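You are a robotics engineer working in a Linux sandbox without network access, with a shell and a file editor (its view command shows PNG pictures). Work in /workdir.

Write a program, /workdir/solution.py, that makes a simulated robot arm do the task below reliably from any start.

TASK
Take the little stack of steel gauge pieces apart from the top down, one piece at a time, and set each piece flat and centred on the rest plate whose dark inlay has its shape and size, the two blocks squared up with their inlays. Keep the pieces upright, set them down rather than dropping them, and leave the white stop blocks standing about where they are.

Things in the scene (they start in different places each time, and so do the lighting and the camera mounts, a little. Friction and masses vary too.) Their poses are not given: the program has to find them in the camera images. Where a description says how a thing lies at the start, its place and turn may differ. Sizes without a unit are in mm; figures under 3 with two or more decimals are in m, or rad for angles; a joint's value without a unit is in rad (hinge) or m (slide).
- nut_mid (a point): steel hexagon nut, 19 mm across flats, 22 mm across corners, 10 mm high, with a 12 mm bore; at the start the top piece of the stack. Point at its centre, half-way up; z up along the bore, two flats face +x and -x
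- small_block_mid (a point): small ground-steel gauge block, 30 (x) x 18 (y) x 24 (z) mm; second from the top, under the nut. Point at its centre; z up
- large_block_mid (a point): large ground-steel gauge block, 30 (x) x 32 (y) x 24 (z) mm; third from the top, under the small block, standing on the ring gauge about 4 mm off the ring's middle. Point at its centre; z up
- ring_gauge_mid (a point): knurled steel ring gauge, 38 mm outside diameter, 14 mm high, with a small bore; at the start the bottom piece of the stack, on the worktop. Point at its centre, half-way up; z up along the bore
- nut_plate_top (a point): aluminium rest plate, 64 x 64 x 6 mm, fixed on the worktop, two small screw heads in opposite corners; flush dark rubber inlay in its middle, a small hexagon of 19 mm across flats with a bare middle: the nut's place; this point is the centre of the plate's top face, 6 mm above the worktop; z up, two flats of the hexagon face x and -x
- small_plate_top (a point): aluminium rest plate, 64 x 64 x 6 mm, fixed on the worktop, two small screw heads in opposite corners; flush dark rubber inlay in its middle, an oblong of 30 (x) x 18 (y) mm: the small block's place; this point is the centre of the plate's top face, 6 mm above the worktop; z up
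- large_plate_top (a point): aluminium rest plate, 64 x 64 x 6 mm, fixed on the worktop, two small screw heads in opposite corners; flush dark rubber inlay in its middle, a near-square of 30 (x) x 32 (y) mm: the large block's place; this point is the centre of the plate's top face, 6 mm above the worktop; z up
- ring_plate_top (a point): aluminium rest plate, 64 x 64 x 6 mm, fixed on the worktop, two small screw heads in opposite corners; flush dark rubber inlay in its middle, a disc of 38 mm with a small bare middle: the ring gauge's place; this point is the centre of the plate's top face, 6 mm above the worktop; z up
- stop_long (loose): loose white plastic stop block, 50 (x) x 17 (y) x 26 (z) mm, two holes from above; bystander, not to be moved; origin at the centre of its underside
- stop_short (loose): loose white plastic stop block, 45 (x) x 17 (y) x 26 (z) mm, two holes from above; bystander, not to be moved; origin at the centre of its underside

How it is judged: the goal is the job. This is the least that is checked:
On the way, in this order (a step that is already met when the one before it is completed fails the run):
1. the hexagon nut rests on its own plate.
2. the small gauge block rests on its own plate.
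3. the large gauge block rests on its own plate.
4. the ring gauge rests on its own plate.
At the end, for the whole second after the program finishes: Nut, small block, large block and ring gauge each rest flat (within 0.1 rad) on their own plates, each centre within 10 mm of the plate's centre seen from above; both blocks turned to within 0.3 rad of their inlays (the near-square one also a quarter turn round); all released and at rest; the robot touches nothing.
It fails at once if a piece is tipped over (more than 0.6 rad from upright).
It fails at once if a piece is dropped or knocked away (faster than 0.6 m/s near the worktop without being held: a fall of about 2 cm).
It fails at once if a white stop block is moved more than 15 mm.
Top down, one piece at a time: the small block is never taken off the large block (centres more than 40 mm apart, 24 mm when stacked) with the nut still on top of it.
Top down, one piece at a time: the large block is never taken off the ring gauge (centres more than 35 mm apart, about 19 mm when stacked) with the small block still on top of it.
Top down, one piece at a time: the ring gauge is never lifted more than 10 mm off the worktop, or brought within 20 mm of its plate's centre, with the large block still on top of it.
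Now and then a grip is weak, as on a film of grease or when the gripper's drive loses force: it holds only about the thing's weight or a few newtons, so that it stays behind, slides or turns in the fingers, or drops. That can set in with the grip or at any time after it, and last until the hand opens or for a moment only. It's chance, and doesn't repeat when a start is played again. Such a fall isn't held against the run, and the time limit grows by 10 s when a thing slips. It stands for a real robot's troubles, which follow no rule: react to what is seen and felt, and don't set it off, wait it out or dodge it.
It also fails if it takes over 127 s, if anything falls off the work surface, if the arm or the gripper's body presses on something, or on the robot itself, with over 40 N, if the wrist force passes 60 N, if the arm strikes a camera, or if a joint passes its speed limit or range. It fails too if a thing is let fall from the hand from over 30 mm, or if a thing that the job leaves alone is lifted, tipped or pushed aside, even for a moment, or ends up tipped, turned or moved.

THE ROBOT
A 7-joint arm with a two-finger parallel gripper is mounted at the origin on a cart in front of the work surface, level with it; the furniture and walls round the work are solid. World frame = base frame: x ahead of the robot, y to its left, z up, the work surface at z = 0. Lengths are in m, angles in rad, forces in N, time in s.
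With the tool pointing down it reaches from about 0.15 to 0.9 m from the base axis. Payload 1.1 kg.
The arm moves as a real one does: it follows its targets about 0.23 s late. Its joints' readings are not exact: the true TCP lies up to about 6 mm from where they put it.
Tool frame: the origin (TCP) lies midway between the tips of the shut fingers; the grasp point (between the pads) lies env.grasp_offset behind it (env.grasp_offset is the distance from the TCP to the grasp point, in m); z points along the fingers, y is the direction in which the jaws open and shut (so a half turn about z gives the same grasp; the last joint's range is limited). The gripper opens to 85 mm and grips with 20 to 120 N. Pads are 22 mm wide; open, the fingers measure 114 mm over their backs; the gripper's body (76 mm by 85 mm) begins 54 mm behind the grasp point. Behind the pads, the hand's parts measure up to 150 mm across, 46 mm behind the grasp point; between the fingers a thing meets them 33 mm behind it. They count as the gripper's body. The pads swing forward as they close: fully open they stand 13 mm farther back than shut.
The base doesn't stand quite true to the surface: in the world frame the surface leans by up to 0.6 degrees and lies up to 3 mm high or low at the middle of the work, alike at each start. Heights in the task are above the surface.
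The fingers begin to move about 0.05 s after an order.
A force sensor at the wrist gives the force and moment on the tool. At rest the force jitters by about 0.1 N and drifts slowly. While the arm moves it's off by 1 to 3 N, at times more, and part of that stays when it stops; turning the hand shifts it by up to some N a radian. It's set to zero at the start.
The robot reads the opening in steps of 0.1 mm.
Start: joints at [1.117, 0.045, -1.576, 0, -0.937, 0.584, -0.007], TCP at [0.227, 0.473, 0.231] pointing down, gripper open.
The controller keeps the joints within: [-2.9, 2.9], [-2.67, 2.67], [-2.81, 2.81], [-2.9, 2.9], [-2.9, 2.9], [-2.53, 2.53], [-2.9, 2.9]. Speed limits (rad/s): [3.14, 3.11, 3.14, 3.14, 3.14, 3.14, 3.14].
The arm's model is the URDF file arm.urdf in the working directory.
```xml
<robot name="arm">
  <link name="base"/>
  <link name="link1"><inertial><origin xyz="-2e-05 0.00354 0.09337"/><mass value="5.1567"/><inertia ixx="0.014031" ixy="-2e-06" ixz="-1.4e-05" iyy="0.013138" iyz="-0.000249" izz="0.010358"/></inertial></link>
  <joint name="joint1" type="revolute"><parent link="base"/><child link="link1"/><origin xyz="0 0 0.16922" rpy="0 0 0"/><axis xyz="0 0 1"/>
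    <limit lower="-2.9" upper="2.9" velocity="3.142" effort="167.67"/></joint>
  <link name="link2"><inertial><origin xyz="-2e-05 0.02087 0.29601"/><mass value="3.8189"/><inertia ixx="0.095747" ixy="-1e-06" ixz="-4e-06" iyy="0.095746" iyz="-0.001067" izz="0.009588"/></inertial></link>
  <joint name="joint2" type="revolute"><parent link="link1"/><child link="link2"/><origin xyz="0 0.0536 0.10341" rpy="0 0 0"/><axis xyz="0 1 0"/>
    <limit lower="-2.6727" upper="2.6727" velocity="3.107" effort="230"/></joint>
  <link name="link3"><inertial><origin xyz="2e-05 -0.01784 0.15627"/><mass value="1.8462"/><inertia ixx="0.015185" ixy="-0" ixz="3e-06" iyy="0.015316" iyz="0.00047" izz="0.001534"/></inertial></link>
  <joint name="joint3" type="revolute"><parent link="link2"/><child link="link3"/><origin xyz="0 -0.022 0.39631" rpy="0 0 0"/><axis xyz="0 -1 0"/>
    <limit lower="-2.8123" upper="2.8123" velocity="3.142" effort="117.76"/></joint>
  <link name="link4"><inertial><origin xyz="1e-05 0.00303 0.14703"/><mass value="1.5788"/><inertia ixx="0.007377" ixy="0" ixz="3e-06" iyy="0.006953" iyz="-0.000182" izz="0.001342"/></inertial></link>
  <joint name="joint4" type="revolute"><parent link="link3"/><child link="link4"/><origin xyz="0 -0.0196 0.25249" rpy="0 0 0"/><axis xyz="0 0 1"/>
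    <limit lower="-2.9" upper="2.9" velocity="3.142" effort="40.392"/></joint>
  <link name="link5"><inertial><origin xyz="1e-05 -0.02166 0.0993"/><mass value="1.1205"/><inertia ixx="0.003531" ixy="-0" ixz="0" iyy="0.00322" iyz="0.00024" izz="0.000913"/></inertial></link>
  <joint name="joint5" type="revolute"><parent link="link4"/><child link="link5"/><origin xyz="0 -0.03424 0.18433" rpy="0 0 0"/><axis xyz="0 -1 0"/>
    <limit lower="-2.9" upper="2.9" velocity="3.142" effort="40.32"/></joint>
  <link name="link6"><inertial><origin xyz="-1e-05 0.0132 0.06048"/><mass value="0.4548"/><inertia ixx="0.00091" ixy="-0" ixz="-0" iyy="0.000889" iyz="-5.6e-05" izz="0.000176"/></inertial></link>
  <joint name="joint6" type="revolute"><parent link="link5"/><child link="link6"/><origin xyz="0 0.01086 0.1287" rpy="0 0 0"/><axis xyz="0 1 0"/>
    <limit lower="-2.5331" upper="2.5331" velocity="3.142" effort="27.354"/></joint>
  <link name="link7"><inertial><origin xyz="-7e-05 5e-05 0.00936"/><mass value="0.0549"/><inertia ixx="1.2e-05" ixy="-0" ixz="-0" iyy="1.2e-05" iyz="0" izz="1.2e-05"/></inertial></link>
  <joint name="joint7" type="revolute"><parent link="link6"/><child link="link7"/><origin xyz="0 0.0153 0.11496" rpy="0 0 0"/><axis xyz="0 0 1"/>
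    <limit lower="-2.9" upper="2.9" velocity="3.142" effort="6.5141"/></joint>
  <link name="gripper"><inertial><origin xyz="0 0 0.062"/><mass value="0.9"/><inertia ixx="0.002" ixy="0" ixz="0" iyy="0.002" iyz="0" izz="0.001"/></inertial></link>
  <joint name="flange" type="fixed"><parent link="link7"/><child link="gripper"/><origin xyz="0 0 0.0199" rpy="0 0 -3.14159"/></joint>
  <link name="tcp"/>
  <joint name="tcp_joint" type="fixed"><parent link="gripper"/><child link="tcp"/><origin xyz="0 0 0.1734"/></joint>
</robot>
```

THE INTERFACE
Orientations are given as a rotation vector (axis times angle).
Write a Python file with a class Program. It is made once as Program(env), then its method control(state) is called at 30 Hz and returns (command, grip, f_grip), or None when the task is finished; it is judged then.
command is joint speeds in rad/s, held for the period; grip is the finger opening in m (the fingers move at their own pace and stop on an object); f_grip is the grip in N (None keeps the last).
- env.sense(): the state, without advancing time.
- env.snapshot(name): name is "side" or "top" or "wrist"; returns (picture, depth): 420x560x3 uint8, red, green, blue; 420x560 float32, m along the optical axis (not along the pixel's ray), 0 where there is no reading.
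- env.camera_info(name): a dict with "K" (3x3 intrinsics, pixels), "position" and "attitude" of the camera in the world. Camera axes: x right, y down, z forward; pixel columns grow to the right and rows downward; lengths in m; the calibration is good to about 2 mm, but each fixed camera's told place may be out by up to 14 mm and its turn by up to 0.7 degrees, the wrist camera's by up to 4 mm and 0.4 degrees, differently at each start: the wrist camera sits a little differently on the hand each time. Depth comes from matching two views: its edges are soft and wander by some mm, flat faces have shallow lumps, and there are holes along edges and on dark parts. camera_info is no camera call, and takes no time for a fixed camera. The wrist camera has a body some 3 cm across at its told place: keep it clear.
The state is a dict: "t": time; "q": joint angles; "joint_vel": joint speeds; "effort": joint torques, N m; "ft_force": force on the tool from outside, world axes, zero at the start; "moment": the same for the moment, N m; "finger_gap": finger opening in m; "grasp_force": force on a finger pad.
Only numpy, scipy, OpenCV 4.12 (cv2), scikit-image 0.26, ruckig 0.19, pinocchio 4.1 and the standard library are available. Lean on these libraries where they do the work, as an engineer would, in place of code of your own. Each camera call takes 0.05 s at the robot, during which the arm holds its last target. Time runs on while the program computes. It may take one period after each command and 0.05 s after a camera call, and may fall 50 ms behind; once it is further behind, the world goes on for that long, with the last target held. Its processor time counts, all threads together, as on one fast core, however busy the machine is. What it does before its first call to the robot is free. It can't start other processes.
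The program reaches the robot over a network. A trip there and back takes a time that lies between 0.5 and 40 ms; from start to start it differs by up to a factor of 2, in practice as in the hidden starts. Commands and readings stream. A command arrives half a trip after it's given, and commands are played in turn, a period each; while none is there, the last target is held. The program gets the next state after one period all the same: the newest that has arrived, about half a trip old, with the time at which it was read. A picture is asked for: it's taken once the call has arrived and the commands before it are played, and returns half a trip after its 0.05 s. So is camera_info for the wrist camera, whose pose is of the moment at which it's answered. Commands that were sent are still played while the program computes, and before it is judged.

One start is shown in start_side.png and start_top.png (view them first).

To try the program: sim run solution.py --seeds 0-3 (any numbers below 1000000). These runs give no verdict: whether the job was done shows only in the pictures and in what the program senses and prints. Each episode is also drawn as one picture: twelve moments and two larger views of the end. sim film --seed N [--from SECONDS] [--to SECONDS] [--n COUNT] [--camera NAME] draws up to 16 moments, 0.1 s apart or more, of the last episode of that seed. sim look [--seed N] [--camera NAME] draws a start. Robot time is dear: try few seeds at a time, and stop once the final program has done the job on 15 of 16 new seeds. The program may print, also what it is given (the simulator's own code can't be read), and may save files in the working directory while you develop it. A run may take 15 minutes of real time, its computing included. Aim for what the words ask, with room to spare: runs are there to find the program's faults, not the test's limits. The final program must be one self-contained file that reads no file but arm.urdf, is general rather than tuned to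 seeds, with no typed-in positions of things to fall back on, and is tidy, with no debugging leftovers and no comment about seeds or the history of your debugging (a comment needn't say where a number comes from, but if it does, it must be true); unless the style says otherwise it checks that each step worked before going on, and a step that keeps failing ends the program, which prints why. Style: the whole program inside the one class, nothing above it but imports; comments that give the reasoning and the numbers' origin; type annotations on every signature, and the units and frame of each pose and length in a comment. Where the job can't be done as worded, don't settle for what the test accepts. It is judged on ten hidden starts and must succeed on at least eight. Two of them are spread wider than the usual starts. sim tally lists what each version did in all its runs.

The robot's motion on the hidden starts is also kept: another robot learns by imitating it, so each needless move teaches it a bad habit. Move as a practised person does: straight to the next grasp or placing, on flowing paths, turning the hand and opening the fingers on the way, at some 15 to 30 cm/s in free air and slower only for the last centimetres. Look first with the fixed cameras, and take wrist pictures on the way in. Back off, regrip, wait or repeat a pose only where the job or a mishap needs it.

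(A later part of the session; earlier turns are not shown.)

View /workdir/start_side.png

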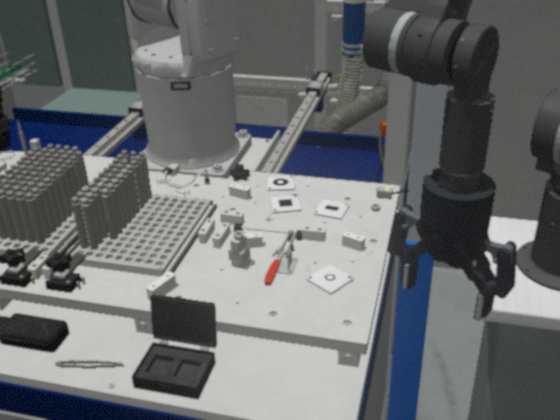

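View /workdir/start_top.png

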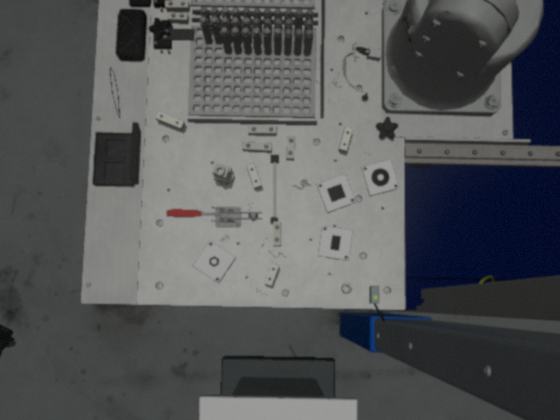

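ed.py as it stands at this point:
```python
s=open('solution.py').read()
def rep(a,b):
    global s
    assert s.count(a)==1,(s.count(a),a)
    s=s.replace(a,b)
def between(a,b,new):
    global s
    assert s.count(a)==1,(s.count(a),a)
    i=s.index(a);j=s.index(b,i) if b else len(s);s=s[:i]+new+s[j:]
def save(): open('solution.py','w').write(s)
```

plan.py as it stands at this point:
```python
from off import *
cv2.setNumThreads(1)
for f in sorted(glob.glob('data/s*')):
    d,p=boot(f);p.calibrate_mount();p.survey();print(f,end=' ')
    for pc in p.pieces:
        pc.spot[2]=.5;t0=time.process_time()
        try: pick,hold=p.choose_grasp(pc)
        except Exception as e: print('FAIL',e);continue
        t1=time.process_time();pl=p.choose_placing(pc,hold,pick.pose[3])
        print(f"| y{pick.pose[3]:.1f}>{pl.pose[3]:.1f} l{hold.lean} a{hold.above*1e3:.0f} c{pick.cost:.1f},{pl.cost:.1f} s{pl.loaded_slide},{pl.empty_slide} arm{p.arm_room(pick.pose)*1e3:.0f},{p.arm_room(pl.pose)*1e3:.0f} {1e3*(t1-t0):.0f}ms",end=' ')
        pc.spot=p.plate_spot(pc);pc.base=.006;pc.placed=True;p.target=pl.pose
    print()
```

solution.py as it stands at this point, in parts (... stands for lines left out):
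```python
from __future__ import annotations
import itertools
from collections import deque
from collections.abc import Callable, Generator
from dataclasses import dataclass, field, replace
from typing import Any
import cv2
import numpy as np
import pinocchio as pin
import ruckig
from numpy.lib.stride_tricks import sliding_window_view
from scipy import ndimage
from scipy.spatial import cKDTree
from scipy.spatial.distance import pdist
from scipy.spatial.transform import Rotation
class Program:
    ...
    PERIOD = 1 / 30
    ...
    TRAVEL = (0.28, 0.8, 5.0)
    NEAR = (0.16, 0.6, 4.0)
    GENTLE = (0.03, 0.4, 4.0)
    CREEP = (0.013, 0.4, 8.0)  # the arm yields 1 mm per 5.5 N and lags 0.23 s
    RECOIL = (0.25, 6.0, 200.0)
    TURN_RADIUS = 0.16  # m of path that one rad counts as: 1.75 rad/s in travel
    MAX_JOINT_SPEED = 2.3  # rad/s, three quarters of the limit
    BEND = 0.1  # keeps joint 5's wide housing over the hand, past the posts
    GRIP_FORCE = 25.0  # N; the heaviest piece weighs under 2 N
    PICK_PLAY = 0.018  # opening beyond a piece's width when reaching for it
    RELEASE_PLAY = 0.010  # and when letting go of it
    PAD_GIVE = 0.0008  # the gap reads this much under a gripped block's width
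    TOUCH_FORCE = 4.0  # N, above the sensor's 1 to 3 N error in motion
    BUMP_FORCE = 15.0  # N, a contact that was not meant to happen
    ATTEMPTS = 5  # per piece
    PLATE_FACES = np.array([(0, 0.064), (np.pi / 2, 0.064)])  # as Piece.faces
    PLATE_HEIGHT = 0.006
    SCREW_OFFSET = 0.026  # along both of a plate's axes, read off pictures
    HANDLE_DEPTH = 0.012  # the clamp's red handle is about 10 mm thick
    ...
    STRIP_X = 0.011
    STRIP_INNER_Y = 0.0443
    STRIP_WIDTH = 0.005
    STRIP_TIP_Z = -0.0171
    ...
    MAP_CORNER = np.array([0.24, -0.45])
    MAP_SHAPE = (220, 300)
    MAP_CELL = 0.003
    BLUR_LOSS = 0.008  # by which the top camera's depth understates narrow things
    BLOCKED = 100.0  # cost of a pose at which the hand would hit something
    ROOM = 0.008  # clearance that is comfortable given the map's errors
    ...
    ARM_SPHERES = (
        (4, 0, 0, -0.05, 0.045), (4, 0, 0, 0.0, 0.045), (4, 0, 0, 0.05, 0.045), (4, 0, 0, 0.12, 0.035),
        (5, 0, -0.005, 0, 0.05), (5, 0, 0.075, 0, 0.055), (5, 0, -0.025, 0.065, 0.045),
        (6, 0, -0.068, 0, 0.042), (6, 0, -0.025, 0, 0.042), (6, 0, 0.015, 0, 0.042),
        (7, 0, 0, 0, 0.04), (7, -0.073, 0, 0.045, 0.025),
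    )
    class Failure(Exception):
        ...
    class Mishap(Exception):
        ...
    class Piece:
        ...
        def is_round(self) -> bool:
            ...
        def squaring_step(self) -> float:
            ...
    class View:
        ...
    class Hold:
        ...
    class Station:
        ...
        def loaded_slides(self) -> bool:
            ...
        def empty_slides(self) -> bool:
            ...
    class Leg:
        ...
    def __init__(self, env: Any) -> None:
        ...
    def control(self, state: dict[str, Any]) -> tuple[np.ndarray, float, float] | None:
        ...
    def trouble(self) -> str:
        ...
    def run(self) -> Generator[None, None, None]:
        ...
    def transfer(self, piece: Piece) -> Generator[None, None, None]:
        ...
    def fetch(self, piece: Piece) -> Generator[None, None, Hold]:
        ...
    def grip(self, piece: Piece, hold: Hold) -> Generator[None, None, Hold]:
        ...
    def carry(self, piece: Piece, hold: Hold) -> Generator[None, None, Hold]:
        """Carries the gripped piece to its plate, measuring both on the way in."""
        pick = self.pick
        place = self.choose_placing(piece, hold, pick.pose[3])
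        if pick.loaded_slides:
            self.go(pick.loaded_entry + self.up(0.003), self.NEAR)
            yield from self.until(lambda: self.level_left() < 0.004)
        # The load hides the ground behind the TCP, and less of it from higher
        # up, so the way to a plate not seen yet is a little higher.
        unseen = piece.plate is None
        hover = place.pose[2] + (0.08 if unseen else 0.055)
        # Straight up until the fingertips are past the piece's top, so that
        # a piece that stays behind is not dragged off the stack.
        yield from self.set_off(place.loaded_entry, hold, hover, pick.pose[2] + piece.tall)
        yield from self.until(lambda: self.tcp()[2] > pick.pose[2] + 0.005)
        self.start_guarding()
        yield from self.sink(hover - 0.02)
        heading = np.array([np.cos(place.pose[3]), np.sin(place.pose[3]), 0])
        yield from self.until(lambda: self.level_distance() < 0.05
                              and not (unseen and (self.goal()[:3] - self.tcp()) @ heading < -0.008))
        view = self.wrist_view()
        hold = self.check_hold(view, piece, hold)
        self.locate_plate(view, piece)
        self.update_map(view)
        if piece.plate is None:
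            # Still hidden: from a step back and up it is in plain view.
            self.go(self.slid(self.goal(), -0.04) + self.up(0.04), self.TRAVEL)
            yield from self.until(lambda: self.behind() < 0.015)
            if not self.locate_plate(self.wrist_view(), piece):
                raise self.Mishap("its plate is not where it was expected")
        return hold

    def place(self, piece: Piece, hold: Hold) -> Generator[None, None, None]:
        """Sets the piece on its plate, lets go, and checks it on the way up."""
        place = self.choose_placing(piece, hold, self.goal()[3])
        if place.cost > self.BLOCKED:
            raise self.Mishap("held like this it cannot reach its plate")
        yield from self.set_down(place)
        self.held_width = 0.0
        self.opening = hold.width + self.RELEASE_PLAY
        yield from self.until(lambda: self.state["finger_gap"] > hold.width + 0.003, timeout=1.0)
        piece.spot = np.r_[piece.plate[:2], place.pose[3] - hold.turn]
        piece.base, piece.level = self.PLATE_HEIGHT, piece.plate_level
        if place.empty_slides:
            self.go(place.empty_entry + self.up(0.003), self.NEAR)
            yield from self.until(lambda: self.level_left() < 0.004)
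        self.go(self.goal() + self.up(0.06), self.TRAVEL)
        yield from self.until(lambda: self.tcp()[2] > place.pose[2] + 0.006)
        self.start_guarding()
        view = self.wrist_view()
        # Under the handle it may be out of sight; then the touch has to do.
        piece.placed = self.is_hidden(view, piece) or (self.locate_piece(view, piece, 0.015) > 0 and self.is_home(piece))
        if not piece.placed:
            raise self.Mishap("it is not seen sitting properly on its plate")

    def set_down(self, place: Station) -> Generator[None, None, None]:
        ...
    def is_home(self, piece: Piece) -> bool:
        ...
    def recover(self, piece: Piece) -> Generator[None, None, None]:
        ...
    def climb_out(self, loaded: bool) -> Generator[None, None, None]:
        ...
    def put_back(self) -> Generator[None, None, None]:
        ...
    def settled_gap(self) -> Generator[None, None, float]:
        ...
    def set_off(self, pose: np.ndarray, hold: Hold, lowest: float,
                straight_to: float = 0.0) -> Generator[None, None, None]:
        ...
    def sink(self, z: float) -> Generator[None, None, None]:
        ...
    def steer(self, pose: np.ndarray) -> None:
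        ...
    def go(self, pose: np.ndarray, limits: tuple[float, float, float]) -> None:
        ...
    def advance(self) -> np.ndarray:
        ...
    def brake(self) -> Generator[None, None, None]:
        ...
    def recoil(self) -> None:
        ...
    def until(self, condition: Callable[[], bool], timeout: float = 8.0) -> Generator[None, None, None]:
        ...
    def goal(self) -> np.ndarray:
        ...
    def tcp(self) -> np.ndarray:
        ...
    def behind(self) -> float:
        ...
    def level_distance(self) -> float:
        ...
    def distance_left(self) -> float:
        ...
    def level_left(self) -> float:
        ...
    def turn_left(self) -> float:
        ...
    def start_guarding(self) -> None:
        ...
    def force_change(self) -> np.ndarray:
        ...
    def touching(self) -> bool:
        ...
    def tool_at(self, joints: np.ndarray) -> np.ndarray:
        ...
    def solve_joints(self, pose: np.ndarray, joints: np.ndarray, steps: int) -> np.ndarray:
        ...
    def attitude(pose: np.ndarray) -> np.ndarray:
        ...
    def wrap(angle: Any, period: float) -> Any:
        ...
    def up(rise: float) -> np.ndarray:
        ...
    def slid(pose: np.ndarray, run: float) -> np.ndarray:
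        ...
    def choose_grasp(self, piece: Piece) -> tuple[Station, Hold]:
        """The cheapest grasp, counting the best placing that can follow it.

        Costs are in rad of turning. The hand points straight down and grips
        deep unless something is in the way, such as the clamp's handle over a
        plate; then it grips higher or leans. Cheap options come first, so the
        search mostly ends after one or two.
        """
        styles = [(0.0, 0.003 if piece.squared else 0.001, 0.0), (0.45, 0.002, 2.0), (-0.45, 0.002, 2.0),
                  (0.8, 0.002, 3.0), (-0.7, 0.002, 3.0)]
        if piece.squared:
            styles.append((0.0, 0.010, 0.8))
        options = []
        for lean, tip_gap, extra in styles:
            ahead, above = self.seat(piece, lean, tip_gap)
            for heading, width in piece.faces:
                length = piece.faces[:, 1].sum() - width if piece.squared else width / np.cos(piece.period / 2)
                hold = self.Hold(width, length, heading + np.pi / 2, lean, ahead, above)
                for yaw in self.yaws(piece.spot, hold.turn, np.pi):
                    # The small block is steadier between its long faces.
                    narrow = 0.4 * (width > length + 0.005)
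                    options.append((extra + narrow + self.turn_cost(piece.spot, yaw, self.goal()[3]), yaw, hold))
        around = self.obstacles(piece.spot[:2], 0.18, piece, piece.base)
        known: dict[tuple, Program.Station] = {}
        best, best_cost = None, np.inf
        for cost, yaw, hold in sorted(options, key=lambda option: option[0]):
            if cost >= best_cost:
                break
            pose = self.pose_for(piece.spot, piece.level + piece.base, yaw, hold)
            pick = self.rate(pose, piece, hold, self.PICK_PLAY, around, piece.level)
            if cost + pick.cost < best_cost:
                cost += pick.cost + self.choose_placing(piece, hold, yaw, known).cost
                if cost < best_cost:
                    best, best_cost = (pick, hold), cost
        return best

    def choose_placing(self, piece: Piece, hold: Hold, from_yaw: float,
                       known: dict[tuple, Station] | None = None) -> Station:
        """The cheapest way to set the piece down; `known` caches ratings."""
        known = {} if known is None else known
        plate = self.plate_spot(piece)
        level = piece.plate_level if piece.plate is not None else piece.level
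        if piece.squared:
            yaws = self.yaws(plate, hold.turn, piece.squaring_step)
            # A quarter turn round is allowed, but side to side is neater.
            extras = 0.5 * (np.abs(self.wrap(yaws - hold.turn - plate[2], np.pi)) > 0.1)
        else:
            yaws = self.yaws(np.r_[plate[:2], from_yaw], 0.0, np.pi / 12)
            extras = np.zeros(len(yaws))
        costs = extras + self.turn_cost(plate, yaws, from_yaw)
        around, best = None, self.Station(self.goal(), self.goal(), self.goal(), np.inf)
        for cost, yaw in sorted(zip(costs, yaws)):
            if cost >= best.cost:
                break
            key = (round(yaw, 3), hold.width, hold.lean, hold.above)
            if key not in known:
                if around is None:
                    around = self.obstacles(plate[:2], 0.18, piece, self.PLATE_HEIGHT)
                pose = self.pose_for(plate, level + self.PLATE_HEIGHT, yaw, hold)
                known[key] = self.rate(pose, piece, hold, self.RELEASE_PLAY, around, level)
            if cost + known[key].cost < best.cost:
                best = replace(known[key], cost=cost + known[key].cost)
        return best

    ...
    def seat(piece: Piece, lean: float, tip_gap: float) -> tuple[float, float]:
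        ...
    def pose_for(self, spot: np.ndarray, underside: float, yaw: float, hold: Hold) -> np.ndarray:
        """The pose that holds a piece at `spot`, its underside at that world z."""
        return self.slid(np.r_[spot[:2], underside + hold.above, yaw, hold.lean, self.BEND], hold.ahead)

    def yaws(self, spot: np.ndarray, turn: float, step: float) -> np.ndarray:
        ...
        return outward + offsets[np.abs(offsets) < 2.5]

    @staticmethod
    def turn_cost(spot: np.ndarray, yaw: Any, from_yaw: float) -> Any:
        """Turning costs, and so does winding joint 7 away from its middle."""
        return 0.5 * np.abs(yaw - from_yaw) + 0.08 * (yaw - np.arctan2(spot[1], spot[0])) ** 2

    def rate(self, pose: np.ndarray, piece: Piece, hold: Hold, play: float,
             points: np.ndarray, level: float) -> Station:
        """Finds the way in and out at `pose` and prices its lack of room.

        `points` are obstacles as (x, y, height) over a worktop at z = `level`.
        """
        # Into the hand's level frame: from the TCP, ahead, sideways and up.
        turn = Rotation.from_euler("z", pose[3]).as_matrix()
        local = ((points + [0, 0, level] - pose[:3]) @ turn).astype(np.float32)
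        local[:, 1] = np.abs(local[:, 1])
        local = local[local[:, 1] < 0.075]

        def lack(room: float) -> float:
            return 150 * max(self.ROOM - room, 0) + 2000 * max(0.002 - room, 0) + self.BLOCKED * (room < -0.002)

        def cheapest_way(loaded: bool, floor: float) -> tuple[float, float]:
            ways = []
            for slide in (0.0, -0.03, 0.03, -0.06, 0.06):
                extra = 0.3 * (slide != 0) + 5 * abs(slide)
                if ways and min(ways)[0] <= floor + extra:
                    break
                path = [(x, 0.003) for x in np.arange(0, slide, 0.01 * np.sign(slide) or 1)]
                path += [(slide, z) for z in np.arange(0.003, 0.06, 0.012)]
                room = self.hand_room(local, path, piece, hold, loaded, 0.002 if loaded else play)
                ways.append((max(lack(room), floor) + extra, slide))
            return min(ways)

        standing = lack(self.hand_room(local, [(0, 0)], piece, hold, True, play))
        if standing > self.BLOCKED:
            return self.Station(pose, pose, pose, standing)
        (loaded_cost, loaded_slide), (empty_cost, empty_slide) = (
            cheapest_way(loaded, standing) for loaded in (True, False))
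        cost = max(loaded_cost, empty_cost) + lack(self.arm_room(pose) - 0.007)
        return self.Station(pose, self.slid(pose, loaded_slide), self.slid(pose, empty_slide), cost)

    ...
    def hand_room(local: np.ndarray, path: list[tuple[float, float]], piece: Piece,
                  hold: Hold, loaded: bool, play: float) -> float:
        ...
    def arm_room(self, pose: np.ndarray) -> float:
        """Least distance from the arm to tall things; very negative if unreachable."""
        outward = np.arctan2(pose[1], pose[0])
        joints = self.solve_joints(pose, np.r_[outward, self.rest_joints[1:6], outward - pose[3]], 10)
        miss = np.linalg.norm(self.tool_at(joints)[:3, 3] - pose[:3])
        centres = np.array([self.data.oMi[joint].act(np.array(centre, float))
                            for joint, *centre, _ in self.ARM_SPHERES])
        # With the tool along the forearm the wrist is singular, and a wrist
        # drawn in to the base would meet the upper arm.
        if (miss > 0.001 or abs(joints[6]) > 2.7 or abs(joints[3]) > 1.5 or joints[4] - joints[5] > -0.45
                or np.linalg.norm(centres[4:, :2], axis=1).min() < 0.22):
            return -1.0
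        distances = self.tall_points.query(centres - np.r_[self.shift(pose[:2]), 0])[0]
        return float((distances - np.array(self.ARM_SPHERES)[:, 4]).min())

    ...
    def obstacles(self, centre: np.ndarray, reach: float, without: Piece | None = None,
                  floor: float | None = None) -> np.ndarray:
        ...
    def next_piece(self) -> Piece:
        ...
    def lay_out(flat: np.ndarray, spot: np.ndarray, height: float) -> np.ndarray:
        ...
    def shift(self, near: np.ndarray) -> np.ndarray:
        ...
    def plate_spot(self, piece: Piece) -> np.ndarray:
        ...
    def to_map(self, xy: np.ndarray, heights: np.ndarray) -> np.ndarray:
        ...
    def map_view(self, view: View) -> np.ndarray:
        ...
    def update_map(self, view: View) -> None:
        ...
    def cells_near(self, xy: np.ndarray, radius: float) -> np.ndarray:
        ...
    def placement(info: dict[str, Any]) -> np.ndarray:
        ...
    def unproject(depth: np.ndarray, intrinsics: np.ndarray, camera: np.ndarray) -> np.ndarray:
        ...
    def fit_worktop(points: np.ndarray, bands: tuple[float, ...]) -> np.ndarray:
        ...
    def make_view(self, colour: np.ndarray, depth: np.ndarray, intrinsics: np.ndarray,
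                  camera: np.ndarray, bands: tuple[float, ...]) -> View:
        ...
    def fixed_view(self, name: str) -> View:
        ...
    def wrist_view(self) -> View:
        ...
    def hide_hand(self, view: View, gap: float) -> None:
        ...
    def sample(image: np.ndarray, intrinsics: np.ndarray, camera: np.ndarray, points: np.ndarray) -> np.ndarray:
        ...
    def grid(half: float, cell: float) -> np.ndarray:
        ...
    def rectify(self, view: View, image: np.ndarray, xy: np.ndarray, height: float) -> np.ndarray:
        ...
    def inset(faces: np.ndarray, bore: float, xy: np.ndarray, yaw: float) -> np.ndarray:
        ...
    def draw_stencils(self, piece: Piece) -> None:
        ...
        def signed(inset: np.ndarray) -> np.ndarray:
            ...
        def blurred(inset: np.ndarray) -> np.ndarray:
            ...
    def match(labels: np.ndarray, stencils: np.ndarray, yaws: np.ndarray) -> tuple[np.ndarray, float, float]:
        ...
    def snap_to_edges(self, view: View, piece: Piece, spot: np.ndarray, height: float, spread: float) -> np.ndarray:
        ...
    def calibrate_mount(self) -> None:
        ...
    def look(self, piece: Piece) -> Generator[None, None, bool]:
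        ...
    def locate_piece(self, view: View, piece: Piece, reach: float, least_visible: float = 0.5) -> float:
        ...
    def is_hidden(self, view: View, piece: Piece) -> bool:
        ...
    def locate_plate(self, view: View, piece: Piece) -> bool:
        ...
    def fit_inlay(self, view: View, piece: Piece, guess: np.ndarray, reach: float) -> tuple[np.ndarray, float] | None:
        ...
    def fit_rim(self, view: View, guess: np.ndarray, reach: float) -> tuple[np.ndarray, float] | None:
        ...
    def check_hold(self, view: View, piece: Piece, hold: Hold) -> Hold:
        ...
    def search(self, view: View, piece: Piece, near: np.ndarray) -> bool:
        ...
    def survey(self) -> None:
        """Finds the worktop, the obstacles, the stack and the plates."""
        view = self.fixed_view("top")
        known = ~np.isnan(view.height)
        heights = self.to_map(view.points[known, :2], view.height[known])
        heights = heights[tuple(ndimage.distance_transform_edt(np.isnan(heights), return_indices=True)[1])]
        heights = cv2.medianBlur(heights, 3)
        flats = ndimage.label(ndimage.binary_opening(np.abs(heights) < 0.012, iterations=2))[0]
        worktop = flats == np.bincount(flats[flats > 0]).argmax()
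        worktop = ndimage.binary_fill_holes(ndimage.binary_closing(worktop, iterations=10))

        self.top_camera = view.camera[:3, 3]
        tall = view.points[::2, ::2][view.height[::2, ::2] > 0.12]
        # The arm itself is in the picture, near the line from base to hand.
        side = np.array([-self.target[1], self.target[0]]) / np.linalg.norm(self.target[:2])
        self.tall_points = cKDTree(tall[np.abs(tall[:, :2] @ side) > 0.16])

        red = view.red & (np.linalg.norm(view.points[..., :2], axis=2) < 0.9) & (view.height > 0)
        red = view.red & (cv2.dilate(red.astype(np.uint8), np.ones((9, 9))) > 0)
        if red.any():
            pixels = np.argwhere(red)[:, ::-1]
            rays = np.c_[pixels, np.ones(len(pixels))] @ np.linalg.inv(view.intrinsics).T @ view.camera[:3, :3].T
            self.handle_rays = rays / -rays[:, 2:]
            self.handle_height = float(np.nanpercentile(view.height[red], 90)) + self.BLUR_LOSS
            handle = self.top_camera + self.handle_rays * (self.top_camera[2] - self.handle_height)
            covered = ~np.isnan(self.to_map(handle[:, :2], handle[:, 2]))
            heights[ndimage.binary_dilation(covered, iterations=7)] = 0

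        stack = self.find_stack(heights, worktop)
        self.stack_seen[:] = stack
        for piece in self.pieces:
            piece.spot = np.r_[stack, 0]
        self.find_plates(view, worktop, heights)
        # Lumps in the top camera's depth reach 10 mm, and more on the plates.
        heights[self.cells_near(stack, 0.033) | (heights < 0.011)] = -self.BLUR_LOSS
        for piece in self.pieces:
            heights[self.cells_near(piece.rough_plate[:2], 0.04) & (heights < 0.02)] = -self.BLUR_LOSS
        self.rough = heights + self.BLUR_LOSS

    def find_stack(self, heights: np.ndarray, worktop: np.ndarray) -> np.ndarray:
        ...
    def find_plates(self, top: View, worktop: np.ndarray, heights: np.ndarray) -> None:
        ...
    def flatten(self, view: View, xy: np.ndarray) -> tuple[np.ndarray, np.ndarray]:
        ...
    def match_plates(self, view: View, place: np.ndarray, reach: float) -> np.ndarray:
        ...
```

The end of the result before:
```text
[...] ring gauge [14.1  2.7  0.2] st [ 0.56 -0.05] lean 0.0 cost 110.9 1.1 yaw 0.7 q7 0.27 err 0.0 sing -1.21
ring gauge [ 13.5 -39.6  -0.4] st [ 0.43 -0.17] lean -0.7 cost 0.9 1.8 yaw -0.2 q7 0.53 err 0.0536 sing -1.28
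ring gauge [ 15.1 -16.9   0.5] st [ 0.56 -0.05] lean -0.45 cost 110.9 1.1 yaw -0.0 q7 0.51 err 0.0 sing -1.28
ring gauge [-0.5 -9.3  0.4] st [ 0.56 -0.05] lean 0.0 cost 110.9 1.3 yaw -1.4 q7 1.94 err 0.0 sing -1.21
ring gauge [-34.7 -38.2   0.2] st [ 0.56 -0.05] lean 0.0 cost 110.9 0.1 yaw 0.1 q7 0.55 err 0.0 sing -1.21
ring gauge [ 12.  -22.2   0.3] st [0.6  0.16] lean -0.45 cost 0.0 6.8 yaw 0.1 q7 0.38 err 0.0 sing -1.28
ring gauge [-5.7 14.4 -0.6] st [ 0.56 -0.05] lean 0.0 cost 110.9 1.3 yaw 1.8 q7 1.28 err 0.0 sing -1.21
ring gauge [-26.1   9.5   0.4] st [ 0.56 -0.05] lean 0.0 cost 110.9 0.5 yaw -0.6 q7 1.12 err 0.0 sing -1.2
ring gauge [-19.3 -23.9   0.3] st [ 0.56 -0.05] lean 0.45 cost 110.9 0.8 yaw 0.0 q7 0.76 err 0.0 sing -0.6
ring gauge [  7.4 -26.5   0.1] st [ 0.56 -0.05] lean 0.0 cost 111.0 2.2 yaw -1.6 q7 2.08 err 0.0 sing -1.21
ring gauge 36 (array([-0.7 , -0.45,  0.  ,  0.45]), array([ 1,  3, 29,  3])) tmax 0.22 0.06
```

```bash
cd /workdir; python - <<'E'
from ed import *
import ed
rep("""        return self.slid(np.r_[spot[:2], underside + hold.above, yaw, hold.lean, self.BEND], hold.ahead)
""","""        # Joint 6 takes up the part of the lean that lies in the arm's plane.
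        bend = self.BEND - hold.lean * np.cos(yaw - np.arctan2(spot[1], spot[0]))
        return self.slid(np.r_[spot[:2], underside + hold.above, yaw, hold.lean, bend], hold.ahead)
""")
between("        styles = [","        options = []",'''        # (lean, fingertips above the piece's underside, cost). Leaning back
        # brings the camera down, which ends that way at 0.7 rad.
        styles = [(0.0, 0.003 if piece.squared else 0.001, 0.0), (0.45, 0.002, 2.0), (-0.45, 0.002, 2.0),
                  (0.8, 0.002, 3.0), (-0.7, 0.002, 3.0), (1.0, 0.002, 4.0)]
        if piece.squared:
            styles.append((0.0, 0.010, 0.8))
''')
ed.s=ed.s.replace("[:2], 0.18, piece","[:2], 0.22, piece")
rep("""                cost += pick.cost + self.choose_placing(piece, hold, yaw, known).cost
""","""                cost += pick.cost + self.swing_cost(self.goal(), pose) + self.choose_placing(piece, hold, pose, known).cost
""")
rep("hold: Hold, from_yaw: float,\n","hold: Hold, start: np.ndarray,\n")
rep('''"""The cheapest way to set the piece down; `known` caches ratings."""''','''"""The cheapest placing, coming from the pose `start`; `known` caches ratings."""''')
rep("np.r_[plate[:2], from_yaw], 0.0","np.r_[plate[:2], start[3]], 0.0")
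rep("self.turn_cost(plate, yaws, from_yaw)","self.turn_cost(plate, yaws, start[3])")
rep("""                best = replace(known[key], cost=cost + known[key].cost)
""","""                cost += known[key].cost + self.swing_cost(start, known[key].pose)
                if cost < best.cost:
                    best = replace(known[key], cost=cost)
""")
rep("hold, pick.pose[3])\n        if pick.loaded","hold, pick.pose)\n        if pick.loaded")
rep("self.choose_placing(piece, hold, self.goal()[3])","self.choose_placing(piece, hold, self.goal())")
between("        def lack(","        def cheapest_way","")
ed.s=ed.s.replace("lack(","self.lack(")
rep("    def rate(self",'''    def swing_cost(self, start: np.ndarray, end: np.ndarray) -> float:
        """Prices the way between two poses: a leaning wrist swings wide as it turns."""
        if not (start[4] or end[4]):
            return 0.0
        return self.lack(min(self.arm_room(start + share * (end - start) + self.up(0.06)) for share in (0.2, 0.5, 0.8, 1)))

    def lack(self, room: float) -> float:
        """Cost of a clearance: none if comfortable, steep below 2 mm."""
        return 150 * max(self.ROOM - room, 0) + 2000 * max(0.002 - room, 0) + self.BLOCKED * (room < -0.002)

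    def rate(self''')
rep("        if not (start[4] or end[4]):","        if max(abs(start[4]), abs(end[4])) < 0.1:")
rep("self.lack(self.arm_room(pose) - 0.007)","self.lack(self.arm_room(pose))")
rep("""        return float((distances - np.array(self.ARM_SPHERES)[:, 4]).min())""","""        # Less 7 mm, by which the top camera's depth wanders.
        return float((distances - np.array(self.ARM_SPHERES)[:, 4]).min()) - 0.007""")
rep("view.height[::2, ::2] > 0.12]","view.height[::2, ::2] > 0.085]")
rep("np.r_[outward, self.rest_joints[1:6], outward - pose[3]], 10)","np.r_[outward, self.rest_joints[1:5], pose[5], outward - pose[3]], 10)")
save()
E
sed -i 's/hold,pick.pose\[3\])/hold,pick.pose)/; s/(.56,-.05)/(.56,-.11)/' mc.py plan.py;  OMP_NUM_THREADS=1 OPENBLAS_NUM_THREADS=1 python mc.py
```

```text
[0.5214 0.1737 0.056 ] [0.5358 0.2394 0.056 ]
nut [ 15.1 -14.7  -0.4] st [0.6  0.16] lean -0.7 cost 0.0 8.3 yaw 0.5 q7 0.45 err 0.0 sing -1.28
nut [  5.7 -19.1   0.1] st [ 0.43 -0.17] lean 1.0 cost 0.0 8.3 yaw -1.2 q7 2.42 err 0.0 sing -0.99
nut [ -7.6 -27.1  -0.5] st [ 0.56 -0.11] lean 1.0 cost 0.0 9.4 yaw -1.9 q7 2.52 err 0.0 sing -0.85
nut [ -1.6 -24.9   0.4] st [0.44 0.21] lean 0.45 cost 0.0 4.9 yaw 1.5 q7 1.68 err 0.0 sing -0.97
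nut [  3.1 -11.2   0.5] st [0.6  0.16] lean 1.0 cost 0.0 4.7 yaw -1.3 q7 2.31 err 0.0 sing -1.11
nut [  9.1 -38.2   0.3] st [ 0.56 -0.11] lean -0.7 cost 0.0 6.8 yaw -0.1 q7 0.96 err 0.0 sing -1.28
nut [  0.9 -17.6   0.6] st [0.66 0.19] lean 0.8 cost 0.0 4.2 yaw -1.4 q7 2.31 err 0.0 sing -1.04
nut [  6.3 -27.4   0. ] st [ 0.43 -0.17] lean 0.45 cost 0.0 110.8 yaw -1.4 q7 2.12 err 0.0 sing -0.92
nut 38 (array([-0.7 , -0.45,  0.  ,  0.45,  0.8 ,  1.  ]), array([ 5,  5, 19,  3,  2,  4])) tmax 0.82 0.21
small block [  7.2 -19.2  -0.4] st [0.44 0.21] lean 0.0 cost 0.0 112.2 yaw 1.2 q7 1.06 err 0.0 sing -1.25
small block [ 6.2 -0.9  0.6] st [0.6  0.16] lean -0.7 cost 0.0 4.5 yaw 0.6 q7 0.85 err 0.0 sing -1.28
small block [-11.  -12.9   0. ] st [ 0.43 -0.17] lean 0.45 cost 0.0 10.7 yaw 0.0 q7 2.4 err 0.0 sing -0.77
small block [  5.7 -33.9  -0.1] st [ 0.43 -0.17] lean 0.0 cost 0.2 8.3 yaw 1.4 q7 1.22 err 0.0 sing -1.24
small block [ -5.7 -12.5   0.1] st [0.66 0.19] lean 0.0 cost 0.0 4.9 yaw -1.5 q7 1.92 err 0.0 sing -1.28
small block [-4.9 -1.8 -0.4] st [ 0.43 -0.17] lean -0.7 cost 0.0 5.8 yaw 1.1 q7 0.69 err 0.0 sing -1.28
small block [ 14.  -16.4  -0.2] st [0.6  0.16] lean -0.7 cost 0.0 6.7 yaw -0.2 q7 0.9 err 0.0 sing -1.28
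small block [  1.  -38.4  -0.4] st [ 0.56 -0.11] lean 0.0 cost 0.0 118.7 yaw 1.2 q7 2.4 err 0.0 sing -1.24
small block [  6.  -14.4   0.6] st [0.44 0.21] lean 0.8 cost 0.0 5.3 yaw -1.0 q7 2.22 err 0.0 sing -0.8
small block [ -1.9 -23.4  -0.5] st [ 0.43 -0.17] lean 0.0 cost 0.2 6.2 yaw 1.1 q7 0.96 err 0.0 sing -1.24
small block [-8.7 -9.7  0.4] st [ 0.43 -0.17] lean 0.0 cost 0.2 110.8 yaw 2.0 q7 1.55 err 0.0 sing -1.23
small block 37 (array([-0.7 , -0.45,  0.  ,  0.45,  0.8 ]), array([ 3,  4, 27,  2,  1])) tmax 0.24 0.09
large block [ 15.7 -27.3   0.6] st [0.66 0.19] lean 1.0 cost 0.0 111.8 yaw -1.0 q7 2.28 err 0.0 sing -0.75
large block [  8.5 -27.5  -0.5] st [0.66 0.19] lean 0.45 cost 0.0 111.4 yaw 1.1 q7 1.27 err 0.0 sing -0.93
large block [11.   3.9  0.1] st [ 0.43 -0.17] lean -0.7 cost 0.1 5.2 yaw 0.1 q7 0.29 err 0.0 sing -1.28
large block [  7.4 -17.9  -0.2] st [0.66 0.19] lean 0.0 cost 0.0 9.1 yaw -1.8 q7 2.27 err 0.0 sing -1.28
large block [  8.9 -15.1   0.1] st [0.44 0.21] lean 0.0 cost 0.0 6.7 yaw 1.6 q7 1.49 err 0.0 sing -1.2
large block [ 12.2 -23.8   0.5] st [0.66 0.19] lean 1.0 cost 1.0 10.6 yaw -1.0 q7 2.3 err 0.0 sing -0.76
large block [-19.2 -30.1  -0.4] st [ 0.43 -0.17] lean 0.8 cost 0.6 8.4 yaw -0.4 q7 2.42 err 0.0 sing -0.98
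large block [-11.5 -25.5  -0.3] st [0.6  0.16] lean -0.7 cost 0.0 10.0 yaw 1.3 q7 0.86 err 0.0 sing -1.28
large block [-9.1 -0.3  0.2] st [ 0.56 -0.11] lean 0.0 cost 0.0 6.5 yaw 1.8 q7 1.51 err 0.0 sing -1.24
large block [6.6 7.8 0.4] st [ 0.43 -0.17] lean -0.7 cost 0.0 4.0 yaw 0.4 q7 0.39 err 0.0 sing -1.28
large block 37 (array([-0.7 , -0.45,  0.  ,  0.45,  0.8 ,  1.  ]), array([ 4,  3, 22,  4,  2,  2])) tmax 0.32 0.13
ring gauge [ 12.  -22.2   0.3] st [0.6  0.16] lean -0.7 cost 0.0 4.3 yaw 0.1 q7 0.26 err 0.0 sing -1.28
ring gauge 36 (array([-0.7 , -0.45,  0.  ,  0.45]), array([ 2,  2, 29,  3])) tmax 1.18 0.16
```

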